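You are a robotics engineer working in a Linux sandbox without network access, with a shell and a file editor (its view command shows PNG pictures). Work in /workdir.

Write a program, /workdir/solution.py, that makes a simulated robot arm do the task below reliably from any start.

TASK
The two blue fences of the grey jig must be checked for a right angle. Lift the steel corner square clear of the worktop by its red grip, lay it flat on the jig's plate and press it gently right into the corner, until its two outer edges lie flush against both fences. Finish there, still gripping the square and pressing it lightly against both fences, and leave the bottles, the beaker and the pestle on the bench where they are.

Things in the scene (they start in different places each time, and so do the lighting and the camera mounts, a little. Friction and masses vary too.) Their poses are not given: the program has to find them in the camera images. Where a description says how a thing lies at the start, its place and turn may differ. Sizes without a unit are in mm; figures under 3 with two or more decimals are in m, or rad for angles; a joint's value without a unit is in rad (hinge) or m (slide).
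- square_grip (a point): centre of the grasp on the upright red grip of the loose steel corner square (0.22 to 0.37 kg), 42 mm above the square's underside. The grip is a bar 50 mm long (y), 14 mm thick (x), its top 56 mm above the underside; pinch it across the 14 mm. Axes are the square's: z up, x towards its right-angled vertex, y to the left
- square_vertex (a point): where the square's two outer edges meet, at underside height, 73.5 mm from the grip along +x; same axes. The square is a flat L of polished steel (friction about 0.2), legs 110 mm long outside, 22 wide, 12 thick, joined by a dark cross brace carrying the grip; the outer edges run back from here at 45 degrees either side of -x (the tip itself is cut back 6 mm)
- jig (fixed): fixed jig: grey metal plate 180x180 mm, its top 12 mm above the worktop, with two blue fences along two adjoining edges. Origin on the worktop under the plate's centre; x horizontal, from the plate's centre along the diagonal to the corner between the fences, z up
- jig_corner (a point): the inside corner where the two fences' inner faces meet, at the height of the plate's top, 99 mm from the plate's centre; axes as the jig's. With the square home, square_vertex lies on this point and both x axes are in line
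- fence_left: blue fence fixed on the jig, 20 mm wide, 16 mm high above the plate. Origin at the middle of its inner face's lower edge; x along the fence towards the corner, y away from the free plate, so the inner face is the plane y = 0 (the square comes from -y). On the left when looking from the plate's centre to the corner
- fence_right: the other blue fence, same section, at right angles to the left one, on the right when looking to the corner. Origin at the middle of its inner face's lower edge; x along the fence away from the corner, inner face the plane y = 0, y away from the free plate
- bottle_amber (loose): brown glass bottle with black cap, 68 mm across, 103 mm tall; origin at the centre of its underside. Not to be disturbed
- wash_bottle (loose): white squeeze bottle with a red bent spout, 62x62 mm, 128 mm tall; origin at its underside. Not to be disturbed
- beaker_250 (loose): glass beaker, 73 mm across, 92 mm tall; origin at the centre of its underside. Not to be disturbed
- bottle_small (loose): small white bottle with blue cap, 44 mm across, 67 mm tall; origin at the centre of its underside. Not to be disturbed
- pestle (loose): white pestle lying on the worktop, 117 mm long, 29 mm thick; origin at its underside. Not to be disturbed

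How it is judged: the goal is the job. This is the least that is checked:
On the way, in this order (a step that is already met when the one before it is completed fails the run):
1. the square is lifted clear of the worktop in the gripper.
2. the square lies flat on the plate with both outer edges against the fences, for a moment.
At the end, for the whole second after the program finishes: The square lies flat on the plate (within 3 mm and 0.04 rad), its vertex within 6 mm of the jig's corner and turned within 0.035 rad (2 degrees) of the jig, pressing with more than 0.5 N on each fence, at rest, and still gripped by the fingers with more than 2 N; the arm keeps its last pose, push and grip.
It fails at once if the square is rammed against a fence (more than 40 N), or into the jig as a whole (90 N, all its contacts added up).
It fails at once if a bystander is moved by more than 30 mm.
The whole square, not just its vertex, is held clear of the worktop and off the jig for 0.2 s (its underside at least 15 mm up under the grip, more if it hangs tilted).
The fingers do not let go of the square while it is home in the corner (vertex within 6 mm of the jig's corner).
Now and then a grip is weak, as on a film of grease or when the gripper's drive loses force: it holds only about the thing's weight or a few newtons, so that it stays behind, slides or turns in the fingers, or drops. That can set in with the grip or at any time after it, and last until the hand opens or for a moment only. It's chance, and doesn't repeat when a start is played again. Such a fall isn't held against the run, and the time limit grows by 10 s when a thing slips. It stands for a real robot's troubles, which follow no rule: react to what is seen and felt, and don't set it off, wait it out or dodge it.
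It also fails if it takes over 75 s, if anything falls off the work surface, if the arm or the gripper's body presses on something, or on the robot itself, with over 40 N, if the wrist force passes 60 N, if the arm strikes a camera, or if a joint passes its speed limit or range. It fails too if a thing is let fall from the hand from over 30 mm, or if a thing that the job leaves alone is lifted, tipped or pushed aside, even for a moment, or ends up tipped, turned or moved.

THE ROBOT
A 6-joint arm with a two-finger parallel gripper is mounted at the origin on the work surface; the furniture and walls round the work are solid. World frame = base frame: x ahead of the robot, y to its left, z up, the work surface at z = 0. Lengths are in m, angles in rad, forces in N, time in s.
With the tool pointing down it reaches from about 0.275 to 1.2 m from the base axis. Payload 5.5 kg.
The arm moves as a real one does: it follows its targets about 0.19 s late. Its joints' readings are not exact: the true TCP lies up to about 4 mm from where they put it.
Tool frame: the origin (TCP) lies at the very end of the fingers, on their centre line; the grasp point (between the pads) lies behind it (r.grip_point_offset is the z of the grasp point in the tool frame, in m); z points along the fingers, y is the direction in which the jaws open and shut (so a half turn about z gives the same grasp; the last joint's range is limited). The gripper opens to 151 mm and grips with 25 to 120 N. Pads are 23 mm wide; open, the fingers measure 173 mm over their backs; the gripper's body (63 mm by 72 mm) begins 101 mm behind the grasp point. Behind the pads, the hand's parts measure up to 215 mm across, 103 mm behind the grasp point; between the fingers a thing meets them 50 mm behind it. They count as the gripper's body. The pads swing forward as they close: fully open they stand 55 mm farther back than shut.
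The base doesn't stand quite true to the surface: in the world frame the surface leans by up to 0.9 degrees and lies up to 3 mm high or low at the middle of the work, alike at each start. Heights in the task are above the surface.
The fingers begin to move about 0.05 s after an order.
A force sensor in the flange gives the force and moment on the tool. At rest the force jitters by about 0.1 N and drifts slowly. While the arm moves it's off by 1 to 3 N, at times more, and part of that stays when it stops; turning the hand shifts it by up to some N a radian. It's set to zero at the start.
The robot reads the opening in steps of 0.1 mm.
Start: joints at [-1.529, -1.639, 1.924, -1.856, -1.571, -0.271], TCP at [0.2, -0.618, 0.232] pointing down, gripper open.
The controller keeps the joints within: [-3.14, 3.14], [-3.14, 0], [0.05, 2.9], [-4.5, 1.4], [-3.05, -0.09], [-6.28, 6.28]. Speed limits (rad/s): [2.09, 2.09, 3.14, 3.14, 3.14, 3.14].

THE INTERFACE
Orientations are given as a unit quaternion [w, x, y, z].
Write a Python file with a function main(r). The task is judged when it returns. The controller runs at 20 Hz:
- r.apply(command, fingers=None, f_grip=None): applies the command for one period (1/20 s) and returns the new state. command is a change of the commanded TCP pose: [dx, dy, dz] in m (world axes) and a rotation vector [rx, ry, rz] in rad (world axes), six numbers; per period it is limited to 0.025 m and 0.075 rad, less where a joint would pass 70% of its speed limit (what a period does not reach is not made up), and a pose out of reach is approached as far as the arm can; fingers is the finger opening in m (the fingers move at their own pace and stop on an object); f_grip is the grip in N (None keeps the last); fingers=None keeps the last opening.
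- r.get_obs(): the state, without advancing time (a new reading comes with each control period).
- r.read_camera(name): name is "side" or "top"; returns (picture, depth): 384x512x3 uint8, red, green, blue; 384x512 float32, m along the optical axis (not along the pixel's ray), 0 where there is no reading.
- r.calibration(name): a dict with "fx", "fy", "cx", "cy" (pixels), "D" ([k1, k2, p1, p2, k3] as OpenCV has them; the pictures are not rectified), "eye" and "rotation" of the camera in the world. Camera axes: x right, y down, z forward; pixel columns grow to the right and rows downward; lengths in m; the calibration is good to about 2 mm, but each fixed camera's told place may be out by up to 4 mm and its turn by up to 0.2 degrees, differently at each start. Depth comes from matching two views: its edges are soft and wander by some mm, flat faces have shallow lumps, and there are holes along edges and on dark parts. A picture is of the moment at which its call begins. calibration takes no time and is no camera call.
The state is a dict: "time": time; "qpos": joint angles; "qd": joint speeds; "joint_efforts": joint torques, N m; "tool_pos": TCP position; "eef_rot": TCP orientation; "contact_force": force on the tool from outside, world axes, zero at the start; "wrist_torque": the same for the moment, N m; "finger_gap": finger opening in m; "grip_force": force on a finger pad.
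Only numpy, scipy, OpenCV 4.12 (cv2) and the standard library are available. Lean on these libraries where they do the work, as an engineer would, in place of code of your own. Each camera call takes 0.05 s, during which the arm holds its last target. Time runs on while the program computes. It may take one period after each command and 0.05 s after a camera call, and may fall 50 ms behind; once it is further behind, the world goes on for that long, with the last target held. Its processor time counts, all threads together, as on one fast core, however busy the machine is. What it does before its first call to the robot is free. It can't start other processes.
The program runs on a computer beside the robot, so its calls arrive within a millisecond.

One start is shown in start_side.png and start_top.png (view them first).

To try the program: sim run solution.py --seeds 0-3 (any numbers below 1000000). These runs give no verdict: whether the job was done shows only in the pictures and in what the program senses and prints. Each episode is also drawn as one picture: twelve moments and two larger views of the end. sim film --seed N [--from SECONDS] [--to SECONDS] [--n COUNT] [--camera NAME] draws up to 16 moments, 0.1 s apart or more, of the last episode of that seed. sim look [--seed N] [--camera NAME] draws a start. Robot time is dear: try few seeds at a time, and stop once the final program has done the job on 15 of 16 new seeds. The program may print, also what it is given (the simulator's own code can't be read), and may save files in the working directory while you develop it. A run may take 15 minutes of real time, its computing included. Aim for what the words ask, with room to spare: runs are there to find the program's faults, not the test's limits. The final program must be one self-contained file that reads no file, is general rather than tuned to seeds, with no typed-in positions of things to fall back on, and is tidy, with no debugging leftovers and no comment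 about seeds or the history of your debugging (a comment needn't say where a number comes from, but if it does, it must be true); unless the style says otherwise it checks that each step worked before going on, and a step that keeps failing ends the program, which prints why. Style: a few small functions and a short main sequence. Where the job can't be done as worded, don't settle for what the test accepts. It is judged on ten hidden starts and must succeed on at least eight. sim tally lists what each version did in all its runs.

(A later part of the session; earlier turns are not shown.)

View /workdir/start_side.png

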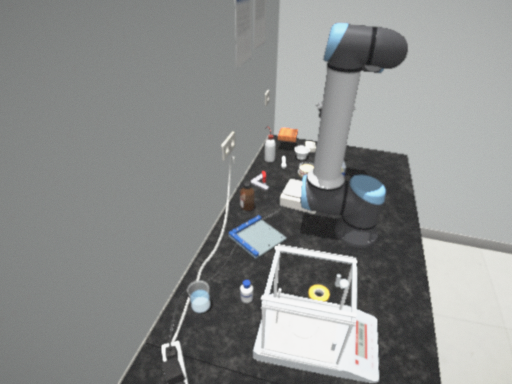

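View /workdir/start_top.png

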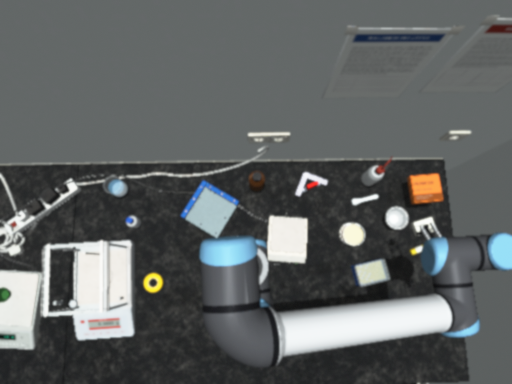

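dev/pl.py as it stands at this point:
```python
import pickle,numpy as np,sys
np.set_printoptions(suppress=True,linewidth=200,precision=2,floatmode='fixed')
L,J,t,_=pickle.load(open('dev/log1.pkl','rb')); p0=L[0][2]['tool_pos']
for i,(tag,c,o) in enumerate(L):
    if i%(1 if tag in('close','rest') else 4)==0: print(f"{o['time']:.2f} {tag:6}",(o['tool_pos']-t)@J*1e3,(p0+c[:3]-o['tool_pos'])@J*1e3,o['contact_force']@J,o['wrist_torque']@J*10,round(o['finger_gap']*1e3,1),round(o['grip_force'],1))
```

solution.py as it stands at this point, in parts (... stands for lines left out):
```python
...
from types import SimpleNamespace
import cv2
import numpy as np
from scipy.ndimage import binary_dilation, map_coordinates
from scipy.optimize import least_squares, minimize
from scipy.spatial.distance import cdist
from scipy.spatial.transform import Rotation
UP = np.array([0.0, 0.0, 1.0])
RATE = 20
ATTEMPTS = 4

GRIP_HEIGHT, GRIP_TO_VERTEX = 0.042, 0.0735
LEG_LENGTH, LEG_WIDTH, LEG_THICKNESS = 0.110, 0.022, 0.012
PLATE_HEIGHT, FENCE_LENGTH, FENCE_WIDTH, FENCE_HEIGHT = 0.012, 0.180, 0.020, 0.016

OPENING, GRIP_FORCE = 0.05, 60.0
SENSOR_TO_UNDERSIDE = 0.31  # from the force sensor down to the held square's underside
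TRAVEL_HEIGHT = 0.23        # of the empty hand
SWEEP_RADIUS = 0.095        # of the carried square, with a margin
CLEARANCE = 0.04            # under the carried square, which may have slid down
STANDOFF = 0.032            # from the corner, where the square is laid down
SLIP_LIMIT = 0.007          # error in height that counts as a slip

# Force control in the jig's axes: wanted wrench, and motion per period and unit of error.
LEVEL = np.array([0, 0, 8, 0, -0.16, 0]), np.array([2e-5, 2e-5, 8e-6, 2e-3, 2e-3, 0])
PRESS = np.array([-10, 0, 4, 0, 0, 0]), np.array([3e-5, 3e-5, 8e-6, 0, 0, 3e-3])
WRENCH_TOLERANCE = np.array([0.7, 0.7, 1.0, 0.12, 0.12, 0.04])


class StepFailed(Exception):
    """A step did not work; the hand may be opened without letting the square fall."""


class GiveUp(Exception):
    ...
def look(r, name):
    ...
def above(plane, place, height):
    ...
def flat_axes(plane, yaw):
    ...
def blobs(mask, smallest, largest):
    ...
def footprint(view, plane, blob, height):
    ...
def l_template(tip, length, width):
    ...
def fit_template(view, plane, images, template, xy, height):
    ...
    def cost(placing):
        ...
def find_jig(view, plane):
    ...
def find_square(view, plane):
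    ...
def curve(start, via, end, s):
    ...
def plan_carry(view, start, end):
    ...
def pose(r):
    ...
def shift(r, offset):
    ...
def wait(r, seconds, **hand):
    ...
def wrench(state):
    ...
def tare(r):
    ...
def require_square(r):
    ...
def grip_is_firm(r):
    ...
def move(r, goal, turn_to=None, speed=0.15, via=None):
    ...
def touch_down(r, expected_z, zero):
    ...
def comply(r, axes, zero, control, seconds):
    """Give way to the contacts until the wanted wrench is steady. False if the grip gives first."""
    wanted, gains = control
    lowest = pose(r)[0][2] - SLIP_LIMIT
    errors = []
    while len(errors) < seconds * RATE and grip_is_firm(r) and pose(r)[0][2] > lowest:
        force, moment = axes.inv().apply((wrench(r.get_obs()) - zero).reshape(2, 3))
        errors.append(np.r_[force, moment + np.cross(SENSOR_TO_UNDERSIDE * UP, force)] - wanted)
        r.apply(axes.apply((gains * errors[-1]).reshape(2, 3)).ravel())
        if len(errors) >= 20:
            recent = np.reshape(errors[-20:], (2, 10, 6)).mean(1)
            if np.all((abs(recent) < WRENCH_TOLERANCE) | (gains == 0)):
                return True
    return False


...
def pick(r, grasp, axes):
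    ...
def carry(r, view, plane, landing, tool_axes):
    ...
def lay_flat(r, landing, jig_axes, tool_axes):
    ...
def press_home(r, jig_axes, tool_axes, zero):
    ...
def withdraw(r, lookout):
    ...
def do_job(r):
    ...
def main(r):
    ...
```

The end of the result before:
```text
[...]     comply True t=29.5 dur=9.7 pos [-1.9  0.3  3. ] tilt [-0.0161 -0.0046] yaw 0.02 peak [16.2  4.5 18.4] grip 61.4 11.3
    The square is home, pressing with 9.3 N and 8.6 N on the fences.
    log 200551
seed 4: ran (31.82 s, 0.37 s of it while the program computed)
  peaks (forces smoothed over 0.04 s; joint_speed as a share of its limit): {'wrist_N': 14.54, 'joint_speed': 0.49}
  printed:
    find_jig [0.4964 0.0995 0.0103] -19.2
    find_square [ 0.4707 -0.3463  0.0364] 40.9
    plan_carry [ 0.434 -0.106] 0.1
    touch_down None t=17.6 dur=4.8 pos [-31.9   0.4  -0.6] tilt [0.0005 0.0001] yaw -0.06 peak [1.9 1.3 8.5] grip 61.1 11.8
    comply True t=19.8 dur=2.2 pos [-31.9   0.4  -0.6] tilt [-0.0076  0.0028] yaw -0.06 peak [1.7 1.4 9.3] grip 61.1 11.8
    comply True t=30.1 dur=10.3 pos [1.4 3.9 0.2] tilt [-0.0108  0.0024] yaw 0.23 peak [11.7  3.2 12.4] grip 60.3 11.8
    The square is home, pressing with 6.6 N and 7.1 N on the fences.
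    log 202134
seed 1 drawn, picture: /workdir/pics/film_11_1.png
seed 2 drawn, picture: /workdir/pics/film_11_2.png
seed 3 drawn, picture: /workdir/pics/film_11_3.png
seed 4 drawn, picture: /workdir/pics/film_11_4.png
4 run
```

```bash
cd /workdir; cat > dev/pl.py <<'E'
import pickle,numpy as np,sys
from scipy.spatial.transform import Rotation
np.set_printoptions(suppress=True,linewidth=200,formatter={'float':lambda x:f'{x:6.2f}'})
L,I,_,_=pickle.load(open(f'dev/run_{sys.argv[1]}.pkl','rb')); c,J=I['jig']; n=int(sys.argv[2]); t0=float(sys.argv[3]); t1=float(sys.argv[4]) if len(sys.argv)>4 else 999
z=np.zeros(6)
for i,(tag,cm,o) in enumerate(L):
    w=np.r_[o['contact_force'],o['wrist_torque']]
    if tag=='touch_down' and L[i-1][0]!=tag: z=np.mean([np.r_[l[2]['contact_force'],l[2]['wrist_torque']] for l in L[i-8:i]],0)
    f,m=(w-z).reshape(2,3)@J; m=m+np.cross([0,0,.31],f)
    e=J.T@Rotation.from_quat(o['eef_rot'],scalar_first=True).as_matrix()
    if i%n==0 and t0<o['time']<t1: print(f"{o['time']:.2f} {tag[:6]:6}",((o['tool_pos']-c)@J-[-.0735,0,.024])*1e3,e[:2,2]*1e3,f,m,round(o['finger_gap']*1e3,1),round(o['grip_force'],1))
E
python3 dev/pl.py 185106 3 17.8; echo; python3 dev/pl.py 200551 3 16
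```

```text
17.93 touch_ [-32.00   0.26   1.18] [  0.05   0.03] [ -0.14   0.10  -0.35] [ -0.03  -0.05  -0.00] 11.5 59.8
18.07 touch_ [-31.99   0.26   0.59] [  0.06   0.03] [  0.27   0.35   0.06] [ -0.11   0.09  -0.01] 11.5 59.8
18.23 touch_ [-31.99   0.25  -0.01] [  0.06   0.03] [  0.38   0.51   0.37] [ -0.16   0.13  -0.01] 11.5 59.8
18.38 touch_ [-31.87   0.34  -0.49] [  0.26   0.21] [ -0.37   1.43   3.36] [ -0.41   0.11  -0.04] 11.5 60.3
18.52 comply [-31.67   0.49  -0.83] [  0.61   0.48] [ -1.65   0.84   7.63] [ -0.59   0.16  -0.07] 11.5 61.1
18.68 comply [-31.65   0.44  -0.82] [  0.19  -0.67] [ -0.71  -0.65   7.04] [ -0.45   0.19  -0.08] 11.5 61.0
18.82 comply [-31.69   0.42  -0.84] [ -1.41  -3.34] [ -0.38  -0.52   6.20] [ -0.52   0.07  -0.05] 11.5 60.9
18.98 comply [-31.70   0.42  -0.84] [ -2.99  -6.38] [ -0.63  -0.46   6.41] [ -0.51  -0.05  -0.04] 11.5 60.9
19.12 comply [-31.70   0.42  -0.84] [ -4.12  -9.33] [ -0.70  -0.96   6.97] [ -0.31  -0.08  -0.04] 11.5 61.0
19.27 comply [-31.66   0.42  -0.83] [ -4.62 -11.70] [ -0.24  -1.08   6.84] [ -0.18  -0.14  -0.03] 11.5 61.0
19.43 comply [-31.67   0.37  -0.83] [ -4.80 -13.61] [  0.04  -1.20   6.98] [ -0.18  -0.10  -0.04] 11.5 61.1
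19.57 comply [-31.67   0.33  -0.83] [ -4.91 -15.13] [ -0.36  -1.04   7.38] [ -0.20  -0.17  -0.03] 11.5 61.1
19.73 comply [-31.67   0.29  -0.83] [ -5.20 -16.38] [ -0.45  -1.34   7.89] [ -0.03  -0.12  -0.03] 11.5 61.2
19.88 comply [-31.68   0.26  -0.83] [ -5.27 -17.12] [ -0.15  -0.38   7.18] [ -0.05  -0.15  -0.03] 11.5 61.1
20.02 comply [-31.68   0.25  -0.83] [ -5.42 -17.49] [  0.15   0.11   6.87] [ -0.00  -0.14  -0.04] 11.5 61.0
20.18 comply [-31.68   0.24  -0.83] [ -5.50 -17.60] [ -0.28  -0.12   7.27] [  0.04  -0.15  -0.04] 11.5 61.1
20.32 comply [-31.66   0.24  -0.84] [ -5.68 -17.51] [ -0.51  -0.12   7.90] [  0.01  -0.13  -0.03] 11.5 61.2
20.48 comply [-31.67   0.24  -0.84] [ -5.79 -17.56] [ -0.21  -0.26   7.84] [  0.03  -0.11  -0.03] 11.5 61.2
20.62 comply [-31.67   0.24  -0.84] [ -5.93 -17.55] [ -0.16  -0.27   7.46] [  0.06  -0.19  -0.02] 11.5 61.2
20.77 comply [-31.63   0.24  -0.84] [ -6.17 -17.50] [ -2.20  -0.20   9.44] [ -0.01  -0.08  -0.03] 11.5 61.5
20.93 comply [-31.15   0.26  -0.83] [ -6.41 -17.40] [ -1.96   0.82   7.67] [  0.06  -0.13  -0.01] 11.5 61.2
21.07 comply [-30.52   0.22  -0.81] [ -6.56 -17.51] [ -1.55   1.23   6.22] [ -0.09  -0.07  -0.01] 11.5 61.0
21.23 comply [-29.85   0.23  -0.80] [ -6.69 -17.61] [ -2.23   0.35   5.75] [  0.13  -0.29   0.03] 11.5 60.9
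21.38 comply [-29.15   0.27  -0.79] [ -6.77 -17.67] [ -1.57   0.75   4.73] [  0.01  -0.11   0.03] 11.5 60.8
21.52 comply [-28.44   0.31  -0.78] [ -6.81 -17.71] [ -1.50   0.35   4.69] [  0.13  -0.12   0.04] 11.5 60.8
21.68 comply [-27.70   0.35  -0.77] [ -6.83 -17.73] [ -1.27   0.17   4.66] [  0.21  -0.06   0.03] 11.5 60.7
21.82 comply [-26.95   0.38  -0.76] [ -6.85 -17.74] [ -0.92  -0.12   4.26] [  0.31   0.05   0.04] 11.5 60.6
21.98 comply [-26.17   0.39  -0.76] [ -6.86 -17.75] [ -0.80  -0.48   4.24] [  0.42   0.08   0.04] 11.5 60.6
22.12 comply [-25.37   0.37  -0.75] [ -6.86 -17.76] [ -0.86   0.23   4.28] [  0.22   0.06   0.04] 11.5 60.6
22.27 comply [-24.54   0.34  -0.75] [ -6.86 -17.77] [ -1.21   0.20   4.58] [  0.21  -0.06   0.04] 11.5 60.6
22.43 comply [-23.73   0.35  -0.75] [ -6.86 -17.77] [ -1.19  -0.30   3.84] [  0.36  -0.05   0.04] 11.5 60.6
22.57 comply [-22.92   0.36  -0.74] [ -6.85 -17.77] [ -1.04  -0.64   3.70] [  0.48  -0.03   0.04] 11.5 60.6
22.73 comply [-22.13   0.34  -0.75] [ -6.85 -17.77] [ -1.42  -0.06   4.05] [  0.31  -0.14   0.04] 11.5 60.6
22.88 comply [-21.34   0.30  -0.75] [ -6.84 -17.77] [ -1.53   0.33   3.91] [  0.19  -0.17   0.04] 11.5 60.6
23.02 comply [-20.55   0.29  -0.75] [ -6.83 -17.78] [ -1.55   0.28   4.46] [  0.18  -0.17   0.03] 11.5 60.6
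23.18 comply [-19.78   0.30  -0.75] [ -6.83 -17.79] [ -1.56   0.20   4.24] [  0.21  -0.18   0.04] 11.5 60.6
23.32 comply [-19.02   0.31  -0.75] [ -6.83 -17.79] [ -1.72   0.26   4.03] [  0.19  -0.22   0.03] 11.5 60.6
23.48 comply [-18.27   0.32  -0.74] [ -6.83 -17.81] [ -1.70  -0.08   4.33] [  0.28  -0.23   0.04] 11.5 60.6
23.62 comply [-17.52   0.33  -0.74] [ -6.83 -17.81] [ -1.54   0.34   3.90] [  0.15  -0.19   0.03] 11.5 60.6
23.77 comply [-16.78   0.34  -0.74] [ -6.83 -17.82] [ -1.57   0.13   4.23] [  0.22  -0.20   0.02] 11.5 60.5
23.93 comply [-16.02   0.35  -0.74] [ -6.83 -17.82] [ -1.56   0.01   4.24] [  0.26  -0.19   0.03] 11.5 60.5
24.07 comply [-15.27   0.35  -0.73] [ -6.82 -17.83] [ -1.15   0.38   4.29] [  0.15  -0.06   0.03] 11.5 60.5
24.23 comply [-14.50   0.36  -0.73] [ -6.82 -17.83] [ -0.94   0.38   4.75] [  0.06   0.09   0.04] 11.5 60.6
24.38 comply [-14.11   0.28  -0.81] [ -7.56 -18.08] [-10.53  -3.58  15.16] [ -0.06   0.66   0.07] 11.5 62.4
24.52 comply [-13.97   0.21  -0.79] [ -8.24 -18.08] [-13.52  -3.68  16.23] [ -0.01   0.79   0.03] 11.5 62.6
24.68 comply [-13.68  -0.10  -0.60] [ -7.60 -18.12] [ -3.34  -0.95   4.57] [  0.21   0.28   0.07] 11.5 60.6
24.82 comply [-13.36  -0.33  -0.38] [ -7.15 -18.11] [ -1.07  -0.06   1.15] [  0.18  -0.07   0.05] 11.5 60.0
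24.98 comply [-13.08  -0.52  -0.48] [ -7.68 -18.32] [ -5.98  -2.15   6.15] [  0.04   0.39   0.02] 11.5 60.9
25.12 comply [-12.93  -0.69  -0.63] [ -8.52 -18.53] [-12.43  -3.71  12.31] [ -0.19   0.79  -0.03] 11.5 62.0
25.27 comply [-12.71  -0.91  -0.56] [ -8.50 -18.54] [ -9.74  -3.03   8.44] [ -0.08   0.58  -0.01] 11.5 61.4
25.43 comply [-12.39  -1.15  -0.34] [ -7.84 -18.42] [ -3.87  -0.93   2.15] [ -0.04   0.14   0.02] 11.5 60.3
25.57 comply [-12.11  -1.38  -0.28] [ -7.69 -18.43] [ -3.51  -1.19   1.97] [  0.02   0.14   0.02] 11.5 60.2
25.73 comply [-11.91  -1.57  -0.38] [ -8.19 -18.58] [ -8.56  -2.83   6.43] [ -0.09   0.36  -0.00] 11.5 61.0
25.88 comply [-11.73  -1.77  -0.46] [ -8.61 -18.67] [-10.74  -3.64   9.16] [ -0.11   0.62  -0.03] 11.5 61.5
26.02 comply [-11.49  -2.01  -0.37] [ -8.38 -18.63] [ -7.03  -2.14   5.62] [ -0.17   0.54  -0.02] 11.5 60.8
26.18 comply [-11.19  -2.25  -0.25] [ -8.03 -18.57] [ -4.21  -1.81   2.40] [  0.02   0.38   0.02] 11.5 60.3
26.32 comply [-10.92  -2.48  -0.25] [ -8.13 -18.62] [ -6.44  -2.36   3.94] [ -0.05   0.31   0.02] 11.5 60.6
26.48 comply [-10.71  -2.71  -0.32] [ -8.49 -18.71] [ -8.73  -3.34   6.36] [ -0.08   0.62  -0.00] 11.5 61.1
26.62 comply [-10.47  -2.95  -0.32] [ -8.55 -18.73] [ -8.43  -3.67   5.79] [  0.09   0.53  -0.00] 11.5 60.9
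26.77 comply [-10.19  -3.23  -0.25] [ -8.30 -18.68] [ -6.09  -2.85   3.50] [  0.12   0.37   0.02] 11.5 60.5
26.93 comply [ -9.89  -3.51  -0.20] [ -8.13 -18.65] [ -5.28  -2.47   2.52] [  0.11   0.21   0.01] 11.5 60.3
27.07 comply [ -9.60  -3.79  -0.22] [ -8.24 -18.67] [ -6.78  -2.83   4.04] [  0.02   0.33  -0.02] 11.5 60.6
27.23 comply [ -9.35  -4.05  -0.27] [ -8.44 -18.72] [ -7.79  -3.13   5.36] [ -0.06   0.58  -0.01] 11.5 60.9
27.38 comply [ -9.10  -4.32  -0.27] [ -8.46 -18.72] [ -8.27  -3.06   4.72] [ -0.04   0.27  -0.00] 11.5 60.9
27.52 comply [ -8.83  -4.58  -0.23] [ -8.32 -18.70] [ -6.20  -2.79   3.50] [  0.07   0.36   0.01] 11.5 60.5
27.68 comply [ -8.55  -4.84  -0.21] [ -8.24 -18.68] [ -5.64  -2.36   3.38] [ -0.05   0.44   0.00] 11.5 60.4
27.82 comply [ -8.29  -5.10  -0.23] [ -8.36 -18.71] [ -7.56  -2.59   4.92] [ -0.16   0.40  -0.01] 11.5 60.8
27.98 comply [ -8.06  -5.34  -0.26] [ -8.51 -18.75] [ -8.27  -2.65   5.92] [ -0.26   0.52  -0.01] 11.5 60.9
28.12 comply [ -7.81  -5.58  -0.24] [ -8.47 -18.75] [ -7.23  -2.22   4.33] [ -0.29   0.47  -0.01] 11.5 60.7
28.27 comply [ -7.57  -5.81  -0.21] [ -8.41 -18.75] [ -6.75  -2.46   4.02] [ -0.15   0.44   0.01] 11.5 60.6
28.43 comply [ -7.34  -6.02  -0.21] [ -8.47 -18.77] [ -7.22  -2.37   4.85] [ -0.29   0.58   0.02] 11.5 60.7
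28.57 comply [ -7.12  -6.24  -0.21] [ -8.56 -18.79] [ -7.84  -2.90   5.39] [ -0.21   0.61  -0.01] 11.5 60.8
28.73 comply [ -6.89  -6.47  -0.20] [ -8.56 -18.80] [ -6.94  -2.66   4.81] [ -0.23   0.73  -0.02] 11.5 60.8
28.88 comply [ -6.63  -6.72  -0.18] [ -8.52 -18.80] [ -6.49  -2.18   4.20] [ -0.33   0.68  -0.00] 11.5 60.6
29.02 comply [ -6.38  -6.95  -0.17] [ -8.56 -18.82] [ -7.36  -2.60   4.46] [ -0.28   0.58   0.02] 11.5 60.6
29.18 comply [ -6.15  -7.18  -0.17] [ -8.65 -18.84] [ -8.15  -3.13   5.55] [ -0.21   0.63  -0.00] 11.5 60.8
29.32 comply [ -5.90  -7.42  -0.16] [ -8.62 -18.85] [ -7.32  -2.84   3.91] [ -0.21   0.57  -0.00] 11.5 60.6
29.48 comply [ -5.63  -7.69  -0.13] [ -8.51 -18.83] [ -6.52  -2.36   3.61] [ -0.24   0.46   0.00] 11.5 60.4
29.62 comply [ -5.38  -7.94  -0.13] [ -8.51 -18.83] [ -7.06  -2.93   3.72] [ -0.11   0.41   0.02] 11.5 60.5
29.77 comply [ -5.13  -8.18  -0.13] [ -8.58 -18.84] [ -8.06  -2.90   4.42] [ -0.19   0.36  -0.00] 11.5 60.7
29.93 comply [ -4.89  -8.43  -0.13] [ -8.57 -18.84] [ -7.56  -3.14   3.97] [ -0.07   0.38  -0.01] 11.5 60.7
30.07 comply [ -4.64  -8.69  -0.12] [ -8.49 -18.82] [ -6.42  -2.84   2.85] [ -0.05   0.39   0.01] 11.5 60.4
30.23 comply [ -4.43  -8.90  -0.12] [ -8.55 -18.67] [ -8.19  -0.83   4.04] [ -0.21   0.41  -0.02] 11.5 60.6
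30.38 comply [ -4.36  -8.95  -0.14] [ -8.93 -18.33] [-11.25   0.54   6.14] [ -0.08   0.65  -0.06] 11.5 61.0
30.52 comply [ -4.35  -8.96  -0.14] [ -9.10 -18.19] [-11.82   1.14   5.63] [ -0.01   0.60  -0.02] 11.5 61.0
30.68 comply [ -4.42  -8.92  -0.13] [ -9.04 -18.21] [ -9.88   1.69   3.43] [ -0.01   0.57  -0.02] 11.5 60.5
30.82 comply [ -4.44  -8.89  -0.13] [ -8.98 -18.32] [ -9.38   0.74   3.21] [ -0.02   0.53   0.02] 11.5 60.5
30.98 comply [ -4.44  -8.87  -0.13] [ -9.00 -18.52] [-10.34  -0.89   5.20] [ -0.12   0.57   0.00] 11.5 60.9
31.12 press_ [ -4.43  -8.87  -0.13] [ -9.02 -18.57] [-10.36  -1.19   5.17] [ -0.07   0.63  -0.01] 11.5 61.0
31.27 press_ [ -4.42  -8.90  -0.13] [ -8.99 -18.53] [ -9.40  -0.60   4.12] [ -0.04   0.65   0.00] 11.5 60.6
31.43 press_ [ -4.41  -8.90  -0.13] [ -8.97 -18.52] [ -9.33  -0.28   3.81] [ -0.11   0.59   0.00] 11.5 60.6

16.02 touch_ [-32.18   0.30   5.40] [  0.01  -0.01] [  0.23  -0.33   0.11] [  0.10   0.06   0.01] 11.3 60.0
16.18 touch_ [-32.17   0.29   4.78] [  0.02  -0.01] [  0.41  -0.36  -0.02] [  0.11   0.12   0.00] 11.3 60.0
16.32 touch_ [-32.16   0.29   4.19] [  0.03  -0.01] [ -0.01  -0.00   0.32] [ -0.00  -0.00   0.00] 11.3 60.0
16.48 touch_ [-32.16   0.29   3.58] [  0.02  -0.01] [ -0.08  -0.04   0.49] [  0.01  -0.03   0.01] 11.3 60.0
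16.62 touch_ [-32.16   0.28   2.98] [  0.02  -0.01] [ -0.22   0.17   0.05] [ -0.05  -0.06  -0.01] 11.3 60.0
16.77 touch_ [-32.15   0.28   2.38] [  0.02  -0.00] [ -0.47  -0.06   0.09] [  0.01  -0.11  -0.01] 11.3 60.1
16.93 touch_ [-31.81   0.29   2.09] [  0.64  -0.01] [ -2.49   0.61   9.12] [ -0.33   0.09  -0.00] 11.3 61.5
17.07 comply [-31.62   0.25   2.10] [  0.81  -0.38] [ -1.59  -0.46   8.15] [ -0.31   0.06   0.00] 11.3 61.4
17.23 comply [-31.69   0.23   2.11] [ -0.36  -1.62] [  0.52  -0.49   5.46] [ -0.31  -0.02  -0.02] 11.3 60.9
17.38 comply [-31.72   0.23   2.11] [ -1.52  -3.22] [  0.57  -0.42   5.75] [ -0.24  -0.04  -0.00] 11.3 60.9
17.52 comply [-31.70   0.19   2.09] [ -2.45  -4.75] [ -1.39  -0.76   8.17] [ -0.26   0.04  -0.01] 11.3 61.4
17.68 comply [-31.69   0.18   2.09] [ -3.14  -6.19] [ -1.30  -0.93   8.79] [ -0.11   0.05  -0.01] 11.3 61.4
17.82 comply [-31.73   0.14   2.10] [ -4.03  -7.46] [ -0.17  -0.27   7.02] [ -0.21  -0.04  -0.01] 11.3 61.2
17.98 comply [-31.75   0.12   2.10] [ -5.07  -8.52] [  0.41  -0.18   7.02] [ -0.16  -0.03  -0.00] 11.3 61.1
18.12 comply [-31.75   0.09   2.10] [ -5.98  -9.60] [ -0.66  -0.76   8.12] [ -0.04  -0.06  -0.01] 11.3 61.3
18.27 comply [-31.76   0.07   2.10] [ -6.75 -10.30] [ -0.82  -0.94   9.04] [  0.06   0.04  -0.01] 11.3 61.4
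18.43 comply [-31.78   0.05   2.10] [ -7.76 -10.45] [ -0.25  -0.70   8.08] [  0.16  -0.01   0.01] 11.3 61.3
18.57 comply [-31.79   0.06   2.11] [ -8.95 -10.06] [  0.56   0.21   6.88] [  0.20  -0.06   0.01] 11.3 61.1
18.73 comply [-31.79   0.07   2.11] [ -9.96  -9.21] [  0.02   0.77   7.74] [  0.13   0.02  -0.00] 11.3 61.3
18.88 comply [-31.79   0.09   2.10] [-10.82  -8.23] [ -0.89   0.79   8.76] [  0.08  -0.01   0.00] 11.3 61.4
19.02 comply [-31.80   0.12   2.11] [-11.74  -7.36] [ -0.63   0.30   8.61] [  0.15   0.00   0.00] 11.3 61.4
19.18 comply [-31.83   0.14   2.12] [-12.57  -6.75] [ -0.10   0.29   7.46] [  0.09  -0.15  -0.00] 11.3 61.2
19.32 comply [-31.84   0.15   2.12] [-13.07  -6.28] [  0.15   0.10   7.20] [  0.09  -0.21   0.00] 11.3 61.1
19.48 comply [-31.84   0.16   2.12] [-13.00  -5.83] [  0.25  -0.00   7.45] [  0.08  -0.15  -0.01] 11.3 61.1
19.62 comply [-31.84   0.17   2.11] [-12.69  -5.39] [  0.01  -0.07   7.65] [  0.10  -0.17  -0.01] 11.3 61.3
19.77 comply [-31.83   0.18   2.11] [-12.59  -4.86] [ -0.26  -0.04   8.38] [  0.12  -0.12  -0.01] 11.3 61.4
19.93 comply [-31.77   0.18   2.11] [-12.78  -4.53] [ -1.78   0.20   9.96] [ -0.01  -0.08   0.01] 11.3 61.6
20.07 comply [-31.26   0.19   2.13] [-12.98  -4.46] [ -1.67   0.66   7.72] [ -0.16  -0.20   0.01] 11.3 61.3
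20.23 comply [-30.64   0.21   2.15] [-13.18  -4.45] [ -1.69   0.32   6.37] [ -0.07  -0.33   0.00] 11.3 61.1
20.38 comply [-29.96   0.23   2.18] [-13.31  -4.45] [ -2.03   0.45   5.25] [ -0.08  -0.48   0.01] 11.3 61.0
20.52 comply [-29.26   0.25   2.19] [-13.39  -4.46] [ -1.46   0.45   4.58] [ -0.08  -0.32  -0.00] 11.3 60.9
20.68 comply [-28.53   0.28   2.21] [-13.41  -4.46] [ -1.50   0.16   4.64] [ -0.01  -0.34   0.01] 11.3 60.9
20.82 comply [-27.77   0.30   2.21] [-13.43  -4.46] [ -1.59   0.25   4.04] [ -0.04  -0.38  -0.00] 11.3 60.8
20.98 comply [-27.02   0.31   2.22] [-13.44  -4.46] [ -1.03   0.39   4.09] [ -0.09  -0.22   0.00] 11.3 60.8
21.12 comply [-26.23   0.33   2.22] [-13.45  -4.47] [ -1.25   0.36   4.15] [ -0.08  -0.28   0.01] 11.3 60.8
21.27 comply [-25.44   0.36   2.23] [-13.46  -4.47] [ -1.37  -0.03   4.30] [  0.05  -0.31  -0.01] 11.3 60.8
21.43 comply [-24.66   0.38   2.23] [-13.46  -4.47] [ -0.94  -0.30   4.40] [  0.13  -0.20   0.00] 11.3 60.8
21.57 comply [-23.88   0.38   2.24] [-13.47  -4.46] [ -1.37   0.10   4.19] [  0.01  -0.32   0.00] 11.3 60.8
21.73 comply [-23.09   0.37   2.24] [-13.48  -4.46] [ -0.92   0.05   4.68] [  0.03  -0.19   0.01] 11.3 60.8
21.88 comply [-22.30   0.37   2.25] [-13.49  -4.47] [ -0.76   0.34   4.35] [ -0.07  -0.15   0.01] 11.3 60.8
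22.02 comply [-21.51   0.38   2.25] [-13.49  -4.47] [ -1.11   0.38   3.85] [ -0.07  -0.26   0.00] 11.3 60.8
22.18 comply [-20.70   0.40   2.26] [-13.50  -4.48] [ -1.11  -0.06   3.93] [  0.05  -0.25   0.00] 11.3 60.8
22.32 comply [-19.90   0.42   2.26] [-13.49  -4.47] [ -1.11   0.70   4.27] [ -0.17  -0.26  -0.00] 11.3 60.8
22.48 comply [-19.10   0.44   2.26] [-13.49  -4.47] [ -1.55   0.47   4.25] [ -0.11  -0.38  -0.00] 11.3 60.8
22.62 comply [-18.32   0.47   2.26] [-13.49  -4.48] [ -1.28   0.21   3.88] [ -0.04  -0.31   0.00] 11.3 60.8
22.77 comply [-17.54   0.49   2.26] [-13.50  -4.47] [ -0.97   0.39   3.88] [ -0.07  -0.22   0.00] 11.3 60.8
22.93 comply [-16.76   0.50   2.26] [-13.50  -4.47] [ -0.79   0.34   4.35] [ -0.07  -0.16   0.00] 11.3 60.8
23.07 comply [-15.96   0.53   2.26] [-13.50  -4.47] [ -0.55   0.49   3.82] [ -0.11  -0.09   0.00] 11.3 60.8
23.23 comply [-15.13   0.56   2.26] [-13.50  -4.48] [ -0.48   0.64   4.05] [ -0.16  -0.07   0.01] 11.3 60.8
23.38 comply [-14.30   0.59   2.26] [-13.50  -4.48] [ -0.45  -0.14   4.01] [  0.06  -0.05   0.01] 11.3 60.8
23.52 comply [-13.45   0.62   2.26] [-13.50  -4.47] [ -0.87   0.55   3.48] [ -0.12  -0.19   0.01] 11.3 60.8
23.68 comply [-12.60   0.64   2.26] [-13.48  -4.47] [ -1.11   0.47   3.89] [ -0.11  -0.25   0.00] 11.3 60.8
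23.82 comply [-11.77   0.67   2.26] [-13.47  -4.47] [ -1.27   0.50   4.46] [ -0.12  -0.29  -0.01] 11.3 60.8
23.98 comply [-10.96   0.70   2.26] [-13.46  -4.47] [ -1.60   0.38   4.48] [ -0.08  -0.39   0.00] 11.3 60.8
24.12 comply [-10.19   0.75   2.26] [-13.47  -4.48] [ -1.18   0.65   4.13] [ -0.17  -0.27  -0.00] 11.3 60.8
24.27 comply [ -9.41   0.80   2.27] [-13.48  -4.48] [ -1.63   0.73   3.94] [ -0.20  -0.41  -0.01] 11.3 60.8
24.43 comply [ -8.64   0.85   2.27] [-13.49  -4.48] [ -1.66   0.61   4.19] [ -0.17  -0.41  -0.01] 11.3 60.8
24.57 comply [ -7.87   0.91   2.27] [-13.49  -4.48] [ -1.53   0.39   4.21] [ -0.10  -0.38  -0.00] 11.3 60.8
24.73 comply [ -7.10   0.94   2.27] [-13.49  -4.47] [ -1.54   0.24   3.87] [ -0.05  -0.38  -0.01] 11.3 60.8
24.88 comply [ -6.31   0.96   2.27] [-13.49  -4.48] [ -1.32   0.42   3.78] [ -0.10  -0.32  -0.00] 11.3 60.8
25.02 comply [ -5.53   0.99   2.27] [-13.48  -4.47] [ -1.14   0.83   3.97] [ -0.21  -0.25   0.00] 11.3 60.8
25.18 comply [ -4.74   1.03   2.27] [-13.47  -4.48] [ -1.46   0.68   4.07] [ -0.20  -0.34   0.00] 11.3 60.8
25.32 comply [ -3.96   1.09   2.27] [-13.47  -4.48] [ -1.29   0.46   4.38] [ -0.12  -0.30  -0.01] 11.3 60.8
25.48 comply [ -3.21   1.12   2.26] [-13.56  -4.54] [ -4.71  -1.06   7.57] [ -0.13   0.01   0.03] 11.3 61.3
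25.62 comply [ -2.94   0.95   2.18] [-14.52  -5.02] [-14.11  -4.27  18.43] [ -0.26   0.58   0.02] 11.3 63.1
25.77 comply [ -2.81   0.80   2.25] [-14.69  -5.04] [-10.31  -2.91  12.12] [ -0.28   0.31   0.02] 11.3 62.1
25.93 comply [ -2.66   0.66   2.51] [-14.07  -4.64] [ -1.87  -0.26   2.84] [ -0.08  -0.10   0.02] 11.3 60.5
26.07 comply [ -2.43   0.49   2.62] [-14.03  -4.56] [ -2.52  -0.27   2.29] [ -0.13  -0.14   0.02] 11.3 60.5
26.23 comply [ -2.19   0.34   2.50] [-14.75  -4.81] [ -9.67  -1.64   9.30] [ -0.27   0.43  -0.02] 11.3 61.7
26.38 comply [ -2.13   0.30   2.39] [-15.60  -4.83] [-16.18  -1.57  16.09] [ -0.28   0.86  -0.04] 11.3 62.8
26.52 comply [ -2.20   0.27   2.45] [-15.54  -4.60] [ -9.82   0.34   6.23] [ -0.18   0.33  -0.03] 11.3 61.3
26.68 comply [ -2.16   0.24   2.71] [-14.92  -4.44] [ -4.40   1.16   1.84] [ -0.10   0.16   0.01] 11.3 60.5
26.82 comply [ -2.10   0.26   2.75] [-15.02  -4.46] [ -7.11   0.40   4.77] [ -0.04   0.32  -0.00] 11.3 61.0
26.98 comply [ -2.05   0.32   2.68] [-15.61  -4.54] [-12.86  -0.10  11.06] [ -0.08   0.77  -0.00] 11.3 61.9
27.12 comply [ -2.05   0.33   2.68] [-15.84  -4.58] [-12.17  -0.06   9.14] [ -0.14   0.73  -0.01] 11.3 61.6
27.27 comply [ -2.10   0.34   2.77] [-15.57  -4.52] [ -7.34   0.37   2.86] [ -0.05   0.28   0.00] 11.3 60.6
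27.43 comply [ -2.06   0.33   2.85] [-15.45  -4.51] [ -6.98   0.08   2.54] [  0.02   0.34   0.02] 11.3 60.5
27.57 comply [ -2.00   0.34   2.83] [-15.72  -4.57] [-11.32  -0.36   7.41] [ -0.06   0.60   0.01] 11.3 61.5
27.73 comply [ -1.97   0.33   2.83] [-15.92  -4.61] [-12.35  -0.66   8.56] [ -0.01   0.73   0.01] 11.3 61.7
27.88 comply [ -2.02   0.31   2.86] [-15.78  -4.55] [ -8.06  -0.30   2.29] [  0.13   0.42  -0.00] 11.3 60.6
28.02 comply [ -1.99   0.28   2.93] [-15.60  -4.51] [ -7.25  -0.17   1.65] [  0.13   0.27  -0.00] 11.3 60.5
28.18 comply [ -1.94   0.27   2.91] [-15.78  -4.52] [-10.53  -0.09   6.25] [  0.04   0.56  -0.00] 11.3 61.2
28.32 comply [ -1.91   0.26   2.91] [-15.98  -4.52] [-12.62  -0.34   8.56] [  0.12   0.70  -0.01] 11.3 61.6
28.48 comply [ -1.95   0.26   2.93] [-15.89  -4.45] [ -9.04   0.54   3.64] [  0.10   0.50  -0.00] 11.3 60.8
28.62 comply [ -1.96   0.25   2.98] [-15.71  -4.44] [ -6.99   0.38   1.51] [  0.13   0.45   0.00] 11.3 60.4
28.77 comply [ -1.93   0.27   2.97] [-15.86  -4.48] [-10.16   0.03   5.46] [  0.09   0.63  -0.01] 11.3 61.1
28.93 comply [ -1.89   0.29   2.95] [-16.09  -4.53] [-12.83  -0.27   8.58] [  0.06   0.83  -0.02] 11.3 61.6
29.07 comply [ -1.93   0.30   2.97] [-16.04  -4.50] [ -9.91   0.18   4.12] [  0.06   0.61  -0.00] 11.3 60.9
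29.23 comply [ -1.96   0.31   3.02] [-15.82  -4.46] [ -7.31   0.66   1.23] [  0.01   0.43   0.01] 11.3 60.4
29.38 comply [ -1.93   0.31   3.02] [-15.90  -4.51] [ -9.59  -0.03   4.29] [  0.02   0.56  -0.00] 11.3 60.9
29.52 press_ [ -1.88   0.32   3.00] [-16.11  -4.60] [-12.25  -0.39   7.93] [ -0.08   0.89   0.01] 11.3 61.6
29.68 press_ [ -1.88   0.32   3.00] [-16.16  -4.63] [-12.54  -0.52   8.44] [ -0.09   0.92  -0.00] 11.3 61.6
29.82 press_ [ -1.88   0.32   3.00] [-16.17  -4.63] [-12.82  -0.57   8.48] [ -0.09   0.84  -0.00] 11.3 61.6
```

```bash
cd /workdir; python3 - <<'E'
s=open('solution.py').read()
s=s.replace("OPENING, GRIP_FORCE = 0.05, 60.0","OPENING, GRIP_FORCE = 0.05, 80.0")
s=s.replace("SENSOR_TO_UNDERSIDE = 0.31  # from","SENSOR_TO_UNDERSIDE = 0.35  # roughly, from")
s=s.replace('''LEVEL = np.array([0, 0, 8, 0, -0.16, 0]), np.array([2e-5, 2e-5, 8e-6, 2e-3, 2e-3, 0])
PRESS = np.array([-10, 0, 4, 0, 0, 0]), np.array([3e-5, 3e-5, 8e-6, 0, 0, 3e-3])
WRENCH_TOLERANCE = np.array([0.7, 0.7, 1.0, 0.12, 0.12, 0.04])
''','''# Pressing down as hard as forward keeps the square from rocking onto its vertex.
LEVEL = np.array([0, 0, 10, 0, 0, 0]), np.array([2e-5, 2e-5, 8e-6, 2e-3, 0, 0])
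PRESS = np.array([-10, 0, 10, 0, 0, 0]), np.array([2.8e-5, 3e-5, 8e-6, 0, 0, 3e-3])
WRENCH_TOLERANCE = np.array([0.7, 0.7, 1.0, 0.2, 0.2, 0.04])
LEAD = 1.5  # periods by which the error is extrapolated, against the arm's lag
''')
s=s.replace('''        r.apply(axes.apply((gains * errors[-1]).reshape(2, 3)).ravel())
''','''        ahead = errors[-1] + LEAD * (errors[-1] - errors[-2:][0])
        r.apply(axes.apply((gains * ahead).reshape(2, 3)).ravel())
''')
open('solution.py','w').write(s)
E
sed -i 's/0,0,.31/0,0,.35/' dev/pl.py; cat solution.py dev/wrap.py > dev/t.py; sim run dev/t.py --seeds 2-3;  python3 dev/pl.py 185106 6 17.8; echo; python3 dev/pl.py 200551 3 23
```

```text
seed 2: ran (12.36 s, 0.31 s of it while the program computed)
  peaks (forces smoothed over 0.04 s; joint_speed as a share of its limit): {'wrist_N': 13.6, 'joint_speed': 0.42}
  printed:
    find_jig [0.495  0.2398 0.0149] -18.7
    find_square [ 0.4949 -0.1926  0.0403] 103.1
    Attempt 1 failed at 6.9 s: the fingers did not get a firm hold of the grip.
    Stopped: the arm did not reach its goal.
    log 185106
seed 3: ran (29.57 s, 0.47 s of it while the program computed)
  peaks (forces smoothed over 0.04 s; joint_speed as a share of its limit): {'wrist_N': 25.31, 'joint_speed': 0.37}
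  printed:
    find_jig [0.4558 0.2288 0.0142] 4.1
    find_square [ 0.4247 -0.3683  0.0416] 25.3
    plan_carry [ 0.476 -0.062] 0.084
    touch_down None t=16.9 dur=4.1 pos [-31.7   0.3   2.4] tilt [ 0.0008 -0.    ] yaw -0.02 peak [ 2.7  0.8 10.2] grip 82.7 10.2
    comply True t=18.3 dur=1.4 pos [-31.6   0.    2.4] tilt [ 0.0016 -0.0097] yaw -0.02 peak [ 2.9  0.9 11.4] grip 82.5 10.2
    comply True t=27.8 dur=9.4 pos [-2.1  0.1  2.5] tilt [-0.0007 -0.0094] yaw -0.03 peak [14.   2.8 22.7] grip 82.4 10.2
    The square is home, pressing with 12.3 N and 10.4 N on the fences.
    log 200551
seed 2 drawn, picture: /workdir/pics/film_13_2.png
seed 3 drawn, picture: /workdir/pics/film_13_3.png
2 run

23.07 comply [-12.28   0.49   2.39] [  1.17  -9.37] [ -1.76   0.43   9.74] [  0.02   0.28  -0.00] 10.2 82.6
23.23 comply [-11.60   0.51   2.39] [  1.17  -9.36] [ -1.67   0.57  10.03] [ -0.04   0.32   0.01] 10.2 82.6
23.38 comply [-10.91   0.54   2.39] [  1.18  -9.37] [ -1.62  -0.14  10.02] [  0.19   0.34   0.01] 10.2 82.6
23.52 comply [-10.22   0.56   2.39] [  1.18  -9.36] [ -2.01   0.56   9.49] [ -0.00   0.21   0.01] 10.2 82.6
23.68 comply [ -9.52   0.58   2.39] [  1.20  -9.36] [ -2.29   0.40  10.02] [  0.01   0.14  -0.00] 10.2 82.6
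23.82 comply [ -8.85   0.61   2.39] [  1.21  -9.36] [ -2.44   0.43  10.49] [ -0.00   0.10  -0.01] 10.2 82.6
23.98 comply [ -8.22   0.64   2.39] [  1.21  -9.37] [ -2.75   0.29  10.41] [  0.04  -0.03   0.00] 10.2 82.6
24.12 comply [ -7.61   0.69   2.40] [  1.19  -9.37] [ -2.37   0.59  10.09] [ -0.06   0.09  -0.01] 10.2 82.6
24.27 comply [ -6.98   0.73   2.40] [  1.18  -9.37] [ -2.81   0.68   9.92] [ -0.09  -0.07  -0.01] 10.2 82.6
24.43 comply [ -6.36   0.77   2.40] [  1.19  -9.37] [ -2.88   0.54  10.19] [ -0.06  -0.07  -0.01] 10.2 82.6
24.57 comply [ -5.75   0.83   2.40] [  1.18  -9.37] [ -2.73   0.38  10.20] [  0.01  -0.03  -0.01] 10.2 82.6
24.73 comply [ -5.13   0.85   2.40] [  1.18  -9.37] [ -2.76   0.21   9.88] [  0.07  -0.04  -0.01] 10.2 82.6
24.88 comply [ -4.49   0.86   2.40] [  1.18  -9.37] [ -2.53   0.38   9.78] [  0.02   0.03  -0.00] 10.2 82.6
25.02 comply [ -3.86   0.89   2.40] [  1.20  -9.37] [ -2.36   0.73   9.99] [ -0.10   0.11  -0.00] 10.2 82.6
25.18 comply [ -3.23   0.94   2.40] [  1.20  -9.37] [ -2.66   0.65  10.10] [ -0.11   0.02   0.01] 10.2 82.6
25.32 comply [ -2.96   0.91   2.38] [  0.50  -9.63] [-13.02  -1.66  22.71] [ -0.17   0.36  -0.01] 10.2 84.8
25.48 comply [ -2.98   0.84   2.44] [  0.40  -9.56] [ -5.52  -0.45  10.58] [  0.02   0.23   0.03] 10.2 82.7
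25.62 comply [ -2.94   0.79   2.44] [  0.41  -9.42] [ -5.01  -0.32   9.14] [  0.07   0.10   0.02] 10.2 82.5
25.77 comply [ -2.68   0.66   2.42] [ -0.08  -9.78] [-12.19  -2.53  18.44] [ -0.11   0.31  -0.01] 10.2 84.0
25.93 comply [ -2.66   0.55   2.46] [ -0.03  -9.64] [ -5.47  -0.84   8.38] [  0.03   0.21   0.02] 10.2 82.3
26.07 comply [ -2.53   0.42   2.46] [  0.01  -9.57] [ -6.19  -1.10   8.58] [  0.01   0.09   0.01] 10.2 82.4
26.23 comply [ -2.26   0.24   2.44] [ -0.33  -9.86] [-11.51  -2.84  15.93] [ -0.10   0.36  -0.02] 10.2 83.7
26.38 comply [ -2.21   0.11   2.47] [ -0.23  -9.72] [ -5.99  -1.23   7.92] [ -0.03   0.24   0.01] 10.2 82.3
26.52 comply [ -2.15   0.06   2.46] [ -0.34  -9.46] [ -9.36   0.27  11.56] [ -0.05   0.22  -0.01] 10.2 83.0
26.68 comply [ -2.10   0.06   2.46] [ -0.68  -9.48] [-12.31  -0.02  15.17] [ -0.07   0.40  -0.01] 10.2 83.7
26.82 comply [ -2.17   0.07   2.49] [ -0.49  -9.43] [ -6.16   0.39   6.42] [  0.06   0.22   0.00] 10.2 82.0
26.98 comply [ -2.12   0.08   2.47] [ -0.64  -9.45] [-10.80  -0.18  12.96] [  0.03   0.35  -0.01] 10.2 83.2
27.12 comply [ -2.10   0.09   2.47] [ -0.87  -9.51] [-11.78  -0.15  13.62] [ -0.03   0.41  -0.01] 10.2 83.2
27.27 comply [ -2.17   0.08   2.50] [ -0.61  -9.41] [ -5.95   0.44   5.33] [  0.09   0.18   0.01] 10.2 81.8
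27.43 comply [ -2.10   0.08   2.47] [ -0.85  -9.48] [-12.33  -0.56  14.02] [  0.09   0.39  -0.00] 10.2 83.4
27.57 comply [ -2.10   0.07   2.49] [ -0.95  -9.48] [-10.81  -0.19  10.96] [  0.08   0.32   0.00] 10.2 82.9
27.73 comply [ -2.16   0.06   2.50] [ -0.64  -9.39] [ -6.07   0.18   5.03] [  0.20   0.20   0.03] 10.2 81.8
27.88 press_ [ -2.07   0.07   2.47] [ -0.95  -9.48] [-13.96  -1.10  15.68] [  0.26   0.42  -0.02] 10.2 83.7
28.02 press_ [ -2.03   0.06   2.46] [ -1.17  -9.55] [-17.41  -1.48  20.01] [  0.21   0.41  -0.04] 10.2 84.4
28.18 press_ [ -2.02   0.06   2.46] [ -1.20  -9.57] [-17.88  -1.43  20.77] [  0.14   0.47  -0.04] 10.2 84.5
```

```bash
cd /workdir; python3 dev/pl.py 185106 1 5.5 7.6;  python3 dev/pl.py 185106 4 9
```

```text
5.51 pick   [212.10 -409.30 -11.81] [  0.01  -0.00] [ -2.62   2.50   0.48] [ -0.93  -0.97  -0.01] 50.0 0.0
5.56 pick   [212.12 -409.31 -12.04] [  0.05  -0.02] [ -2.58   2.84   0.72] [ -1.06  -0.94  -0.01] 50.0 0.0
5.61 pick   [212.14 -409.32 -12.17] [  0.09  -0.04] [ -2.25   2.72   0.48] [ -1.01  -0.84  -0.02] 50.0 0.0
5.66 pick   [212.15 -409.32 -12.24] [  0.12  -0.05] [ -2.23   2.78   0.63] [ -1.03  -0.82  -0.01] 50.0 0.0
5.71 pick   [212.16 -409.33 -12.28] [  0.15  -0.06] [ -2.06   2.70   0.82] [ -1.00  -0.76  -0.02] 50.0 0.0
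5.76 pick   [212.16 -409.33 -12.31] [  0.15  -0.06] [ -2.19   2.81   0.78] [ -1.04  -0.81  -0.02] 50.0 0.0
5.81 pick   [212.17 -409.33 -12.32] [  0.17  -0.07] [ -2.25   2.69   0.79] [ -1.01  -0.83  -0.02] 47.2 0.0
5.86 pick   [212.17 -409.33 -12.33] [  0.17  -0.07] [ -2.28   2.52   0.84] [ -0.94  -0.83  -0.01] 44.3 0.0
5.91 pick   [212.17 -409.33 -12.33] [  0.17  -0.07] [ -2.16   2.87   0.83] [ -1.07  -0.79  -0.01] 41.3 0.0
5.96 pick   [212.17 -409.33 -12.34] [  0.17  -0.07] [ -2.25   2.72   0.79] [ -1.01  -0.83  -0.01] 38.4 0.0
6.01 pick   [212.17 -409.33 -12.34] [  0.18  -0.07] [ -2.31   2.69   0.92] [ -1.01  -0.86  -0.01] 35.5 0.0
6.06 pick   [212.17 -409.33 -12.34] [  0.17  -0.07] [ -2.21   2.50   0.90] [ -0.94  -0.82  -0.00] 32.5 0.0
6.11 pick   [212.17 -409.33 -12.34] [  0.17  -0.07] [ -2.29   2.72   0.79] [ -1.01  -0.85  -0.01] 29.6 0.0
6.16 pick   [212.17 -409.33 -12.34] [  0.18  -0.07] [ -2.37   2.79   0.84] [ -1.04  -0.89  -0.02] 26.6 0.0
6.21 pick   [212.17 -409.33 -12.34] [  0.17  -0.07] [ -2.23   2.72   0.89] [ -1.01  -0.82  -0.01] 23.7 0.0
6.26 pick   [212.17 -409.33 -12.34] [  0.18  -0.07] [ -1.99   2.69   0.90] [ -1.02  -0.74  -0.00] 20.7 0.0
6.31 pick   [212.17 -409.33 -12.34] [  0.18  -0.07] [ -2.39   2.79   0.71] [ -1.04  -0.88  -0.02] 17.8 0.0
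6.36 pick   [212.17 -409.33 -12.34] [  0.18  -0.07] [ -2.20   2.56   0.58] [ -0.96  -0.81  -0.01] 14.8 0.0
6.41 pick   [212.46 -409.46 -12.09] [  0.70  -0.31] [ -3.55   3.12   5.07] [ -0.95  -0.75   0.04] 12.7 32.0
6.46 pick   [212.72 -409.56 -11.79] [  1.15  -0.52] [ -6.10   3.71  11.63] [ -0.91  -0.81  -0.01] 11.0 72.6
6.51 pick   [212.78 -409.58 -11.72] [  1.30  -0.56] [ -5.30   3.26  11.71] [ -0.91  -0.85  -0.01] 10.6 80.2
6.56 pick   [212.79 -409.57 -11.73] [  1.32  -0.56] [ -1.79   3.19   7.16] [ -0.91  -0.81  -0.11] 10.6 80.3
6.61 pick   [212.81 -409.57 -11.75] [  1.37  -0.53] [ -3.98   3.15   9.73] [ -0.88  -0.86  -0.13] 10.6 80.7
6.66 pick   [212.51 -409.45 -12.01] [  0.81  -0.31] [ -2.17   2.22  -1.48] [ -0.86  -0.87  -0.02] 13.2 19.0
6.71 pick   [212.33 -409.40 -12.19] [  0.51  -0.21] [ -1.46   2.30   0.88] [ -0.92  -0.66  -0.01] 13.5 13.1
6.76 pick   [212.33 -409.40 -12.20] [  0.49  -0.20] [ -1.57   2.41   1.25] [ -0.94  -0.67  -0.01] 13.5 12.3
6.81 pick   [212.33 -409.40 -12.21] [  0.48  -0.20] [ -1.50   2.22   1.43] [ -0.88  -0.64  -0.01] 13.5 12.1
6.86 pick   [212.33 -409.40 -12.21] [  0.48  -0.19] [ -1.71   2.53   1.50] [ -0.98  -0.72  -0.00] 13.5 12.1
6.91 withdr [212.33 -409.40 -12.21] [  0.47  -0.19] [ -1.65   2.48   1.40] [ -0.97  -0.71  -0.01] 13.5 12.1
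6.96 withdr [212.24 -409.36 -12.28] [  0.30  -0.12] [ -1.97   2.90   0.31] [ -1.07  -0.71   0.00] 19.9 0.0
7.01 withdr [212.18 -409.33 -12.32] [  0.20  -0.08] [ -1.85   2.66   0.38] [ -0.99  -0.68  -0.01] 27.9 0.0
7.06 withdr [212.17 -409.33 -12.33] [  0.18  -0.07] [ -1.85   2.67   0.42] [ -0.99  -0.69  -0.02] 35.9 0.0
7.11 withdr [212.17 -409.33 -12.34] [  0.18  -0.07] [ -1.95   2.56   0.53] [ -0.95  -0.72  -0.01] 43.9 0.0
7.16 withdr [212.17 -409.33 -12.34] [  0.18  -0.07] [ -2.19   2.43   0.37] [ -0.91  -0.80  -0.01] 49.6 0.0
7.21 withdr [212.17 -409.33 -12.34] [  0.18  -0.07] [ -1.92   2.51   0.43] [ -0.94  -0.70  -0.01] 50.0 0.0
7.26 withdr [212.17 -409.33 -12.34] [  0.18  -0.07] [ -1.97   2.46   0.31] [ -0.92  -0.72  -0.01] 50.0 0.0
7.31 withdr [212.17 -409.33 -12.34] [  0.18  -0.07] [ -1.98   2.69   0.57] [ -0.99  -0.73  -0.00] 50.0 0.0
7.36 withdr [212.17 -409.33 -12.34] [  0.18  -0.07] [ -2.06   2.55   0.40] [ -0.95  -0.76  -0.00] 50.0 0.0
7.41 withdr [212.17 -409.33 -12.34] [  0.18  -0.07] [ -2.22   2.67   0.55] [ -1.00  -0.82  -0.01] 50.0 0.0
7.46 withdr [212.17 -409.33 -12.34] [  0.18  -0.07] [ -2.08   2.77   0.47] [ -1.03  -0.76  -0.01] 50.0 0.0
7.51 withdr [212.17 -409.33 -12.34] [  0.18  -0.07] [ -1.98   2.56   0.27] [ -0.95  -0.74   0.00] 50.0 0.0
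7.56 withdr [212.16 -409.33 -12.30] [  0.15  -0.06] [ -2.05   2.46   0.38] [ -0.92  -0.76  -0.00] 50.0 0.0
9.06 withdr [210.61 -407.64 194.27] [  0.61  -0.24] [ -1.96   2.59   0.03] [ -0.95  -0.71  -0.01] 50.0 0.0
9.26 withdr [210.44 -407.57 195.55] [  0.27  -0.11] [ -1.83   2.56  -0.83] [ -0.94  -0.67  -0.00] 50.0 0.0
9.46 withdr [208.68 -413.63 195.78] [  0.19  -0.02] [ -0.75   4.73   0.55] [ -1.46  -0.36  -0.01] 50.0 0.0
9.66 withdr [198.84 -449.77 196.36] [  0.26   0.02] [ -0.02   4.48  -0.17] [ -1.35  -0.11  -0.01] 50.0 0.0
9.86 withdr [179.84 -520.26 197.38] [  0.45  -0.17] [ -0.79   4.49  -0.78] [ -1.46  -0.37   0.00] 50.0 0.0
10.06 withdr [154.66 -611.15 198.54] [  0.35  -0.23] [ -1.55   3.17   1.93] [ -1.12  -0.60  -0.01] 50.0 0.0
10.26 withdr [127.54 -706.42 199.73] [  0.31  -0.25] [ -1.27   1.99   0.86] [ -0.77  -0.48  -0.00] 50.0 0.0
10.46 withdr [101.42 -795.80 200.62] [  0.19  -0.18] [ -2.48   2.05   0.55] [ -0.96  -0.86  -0.00] 50.0 0.0
10.66 withdr [ 81.72 -860.90 200.88] [  0.08  -0.05] [ -1.40   2.42  -1.08] [ -1.21  -0.45   0.00] 50.0 0.0
10.86 withdr [ 72.68 -889.80 200.85] [  0.09  -0.02] [ -2.53   1.90   0.45] [ -0.92  -0.87  -0.01] 50.0 0.0
11.06 withdr [ 71.12 -894.72 200.85] [  0.14  -0.01] [ -1.59   2.74  -0.10] [ -1.04  -0.58  -0.01] 50.0 0.0
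```

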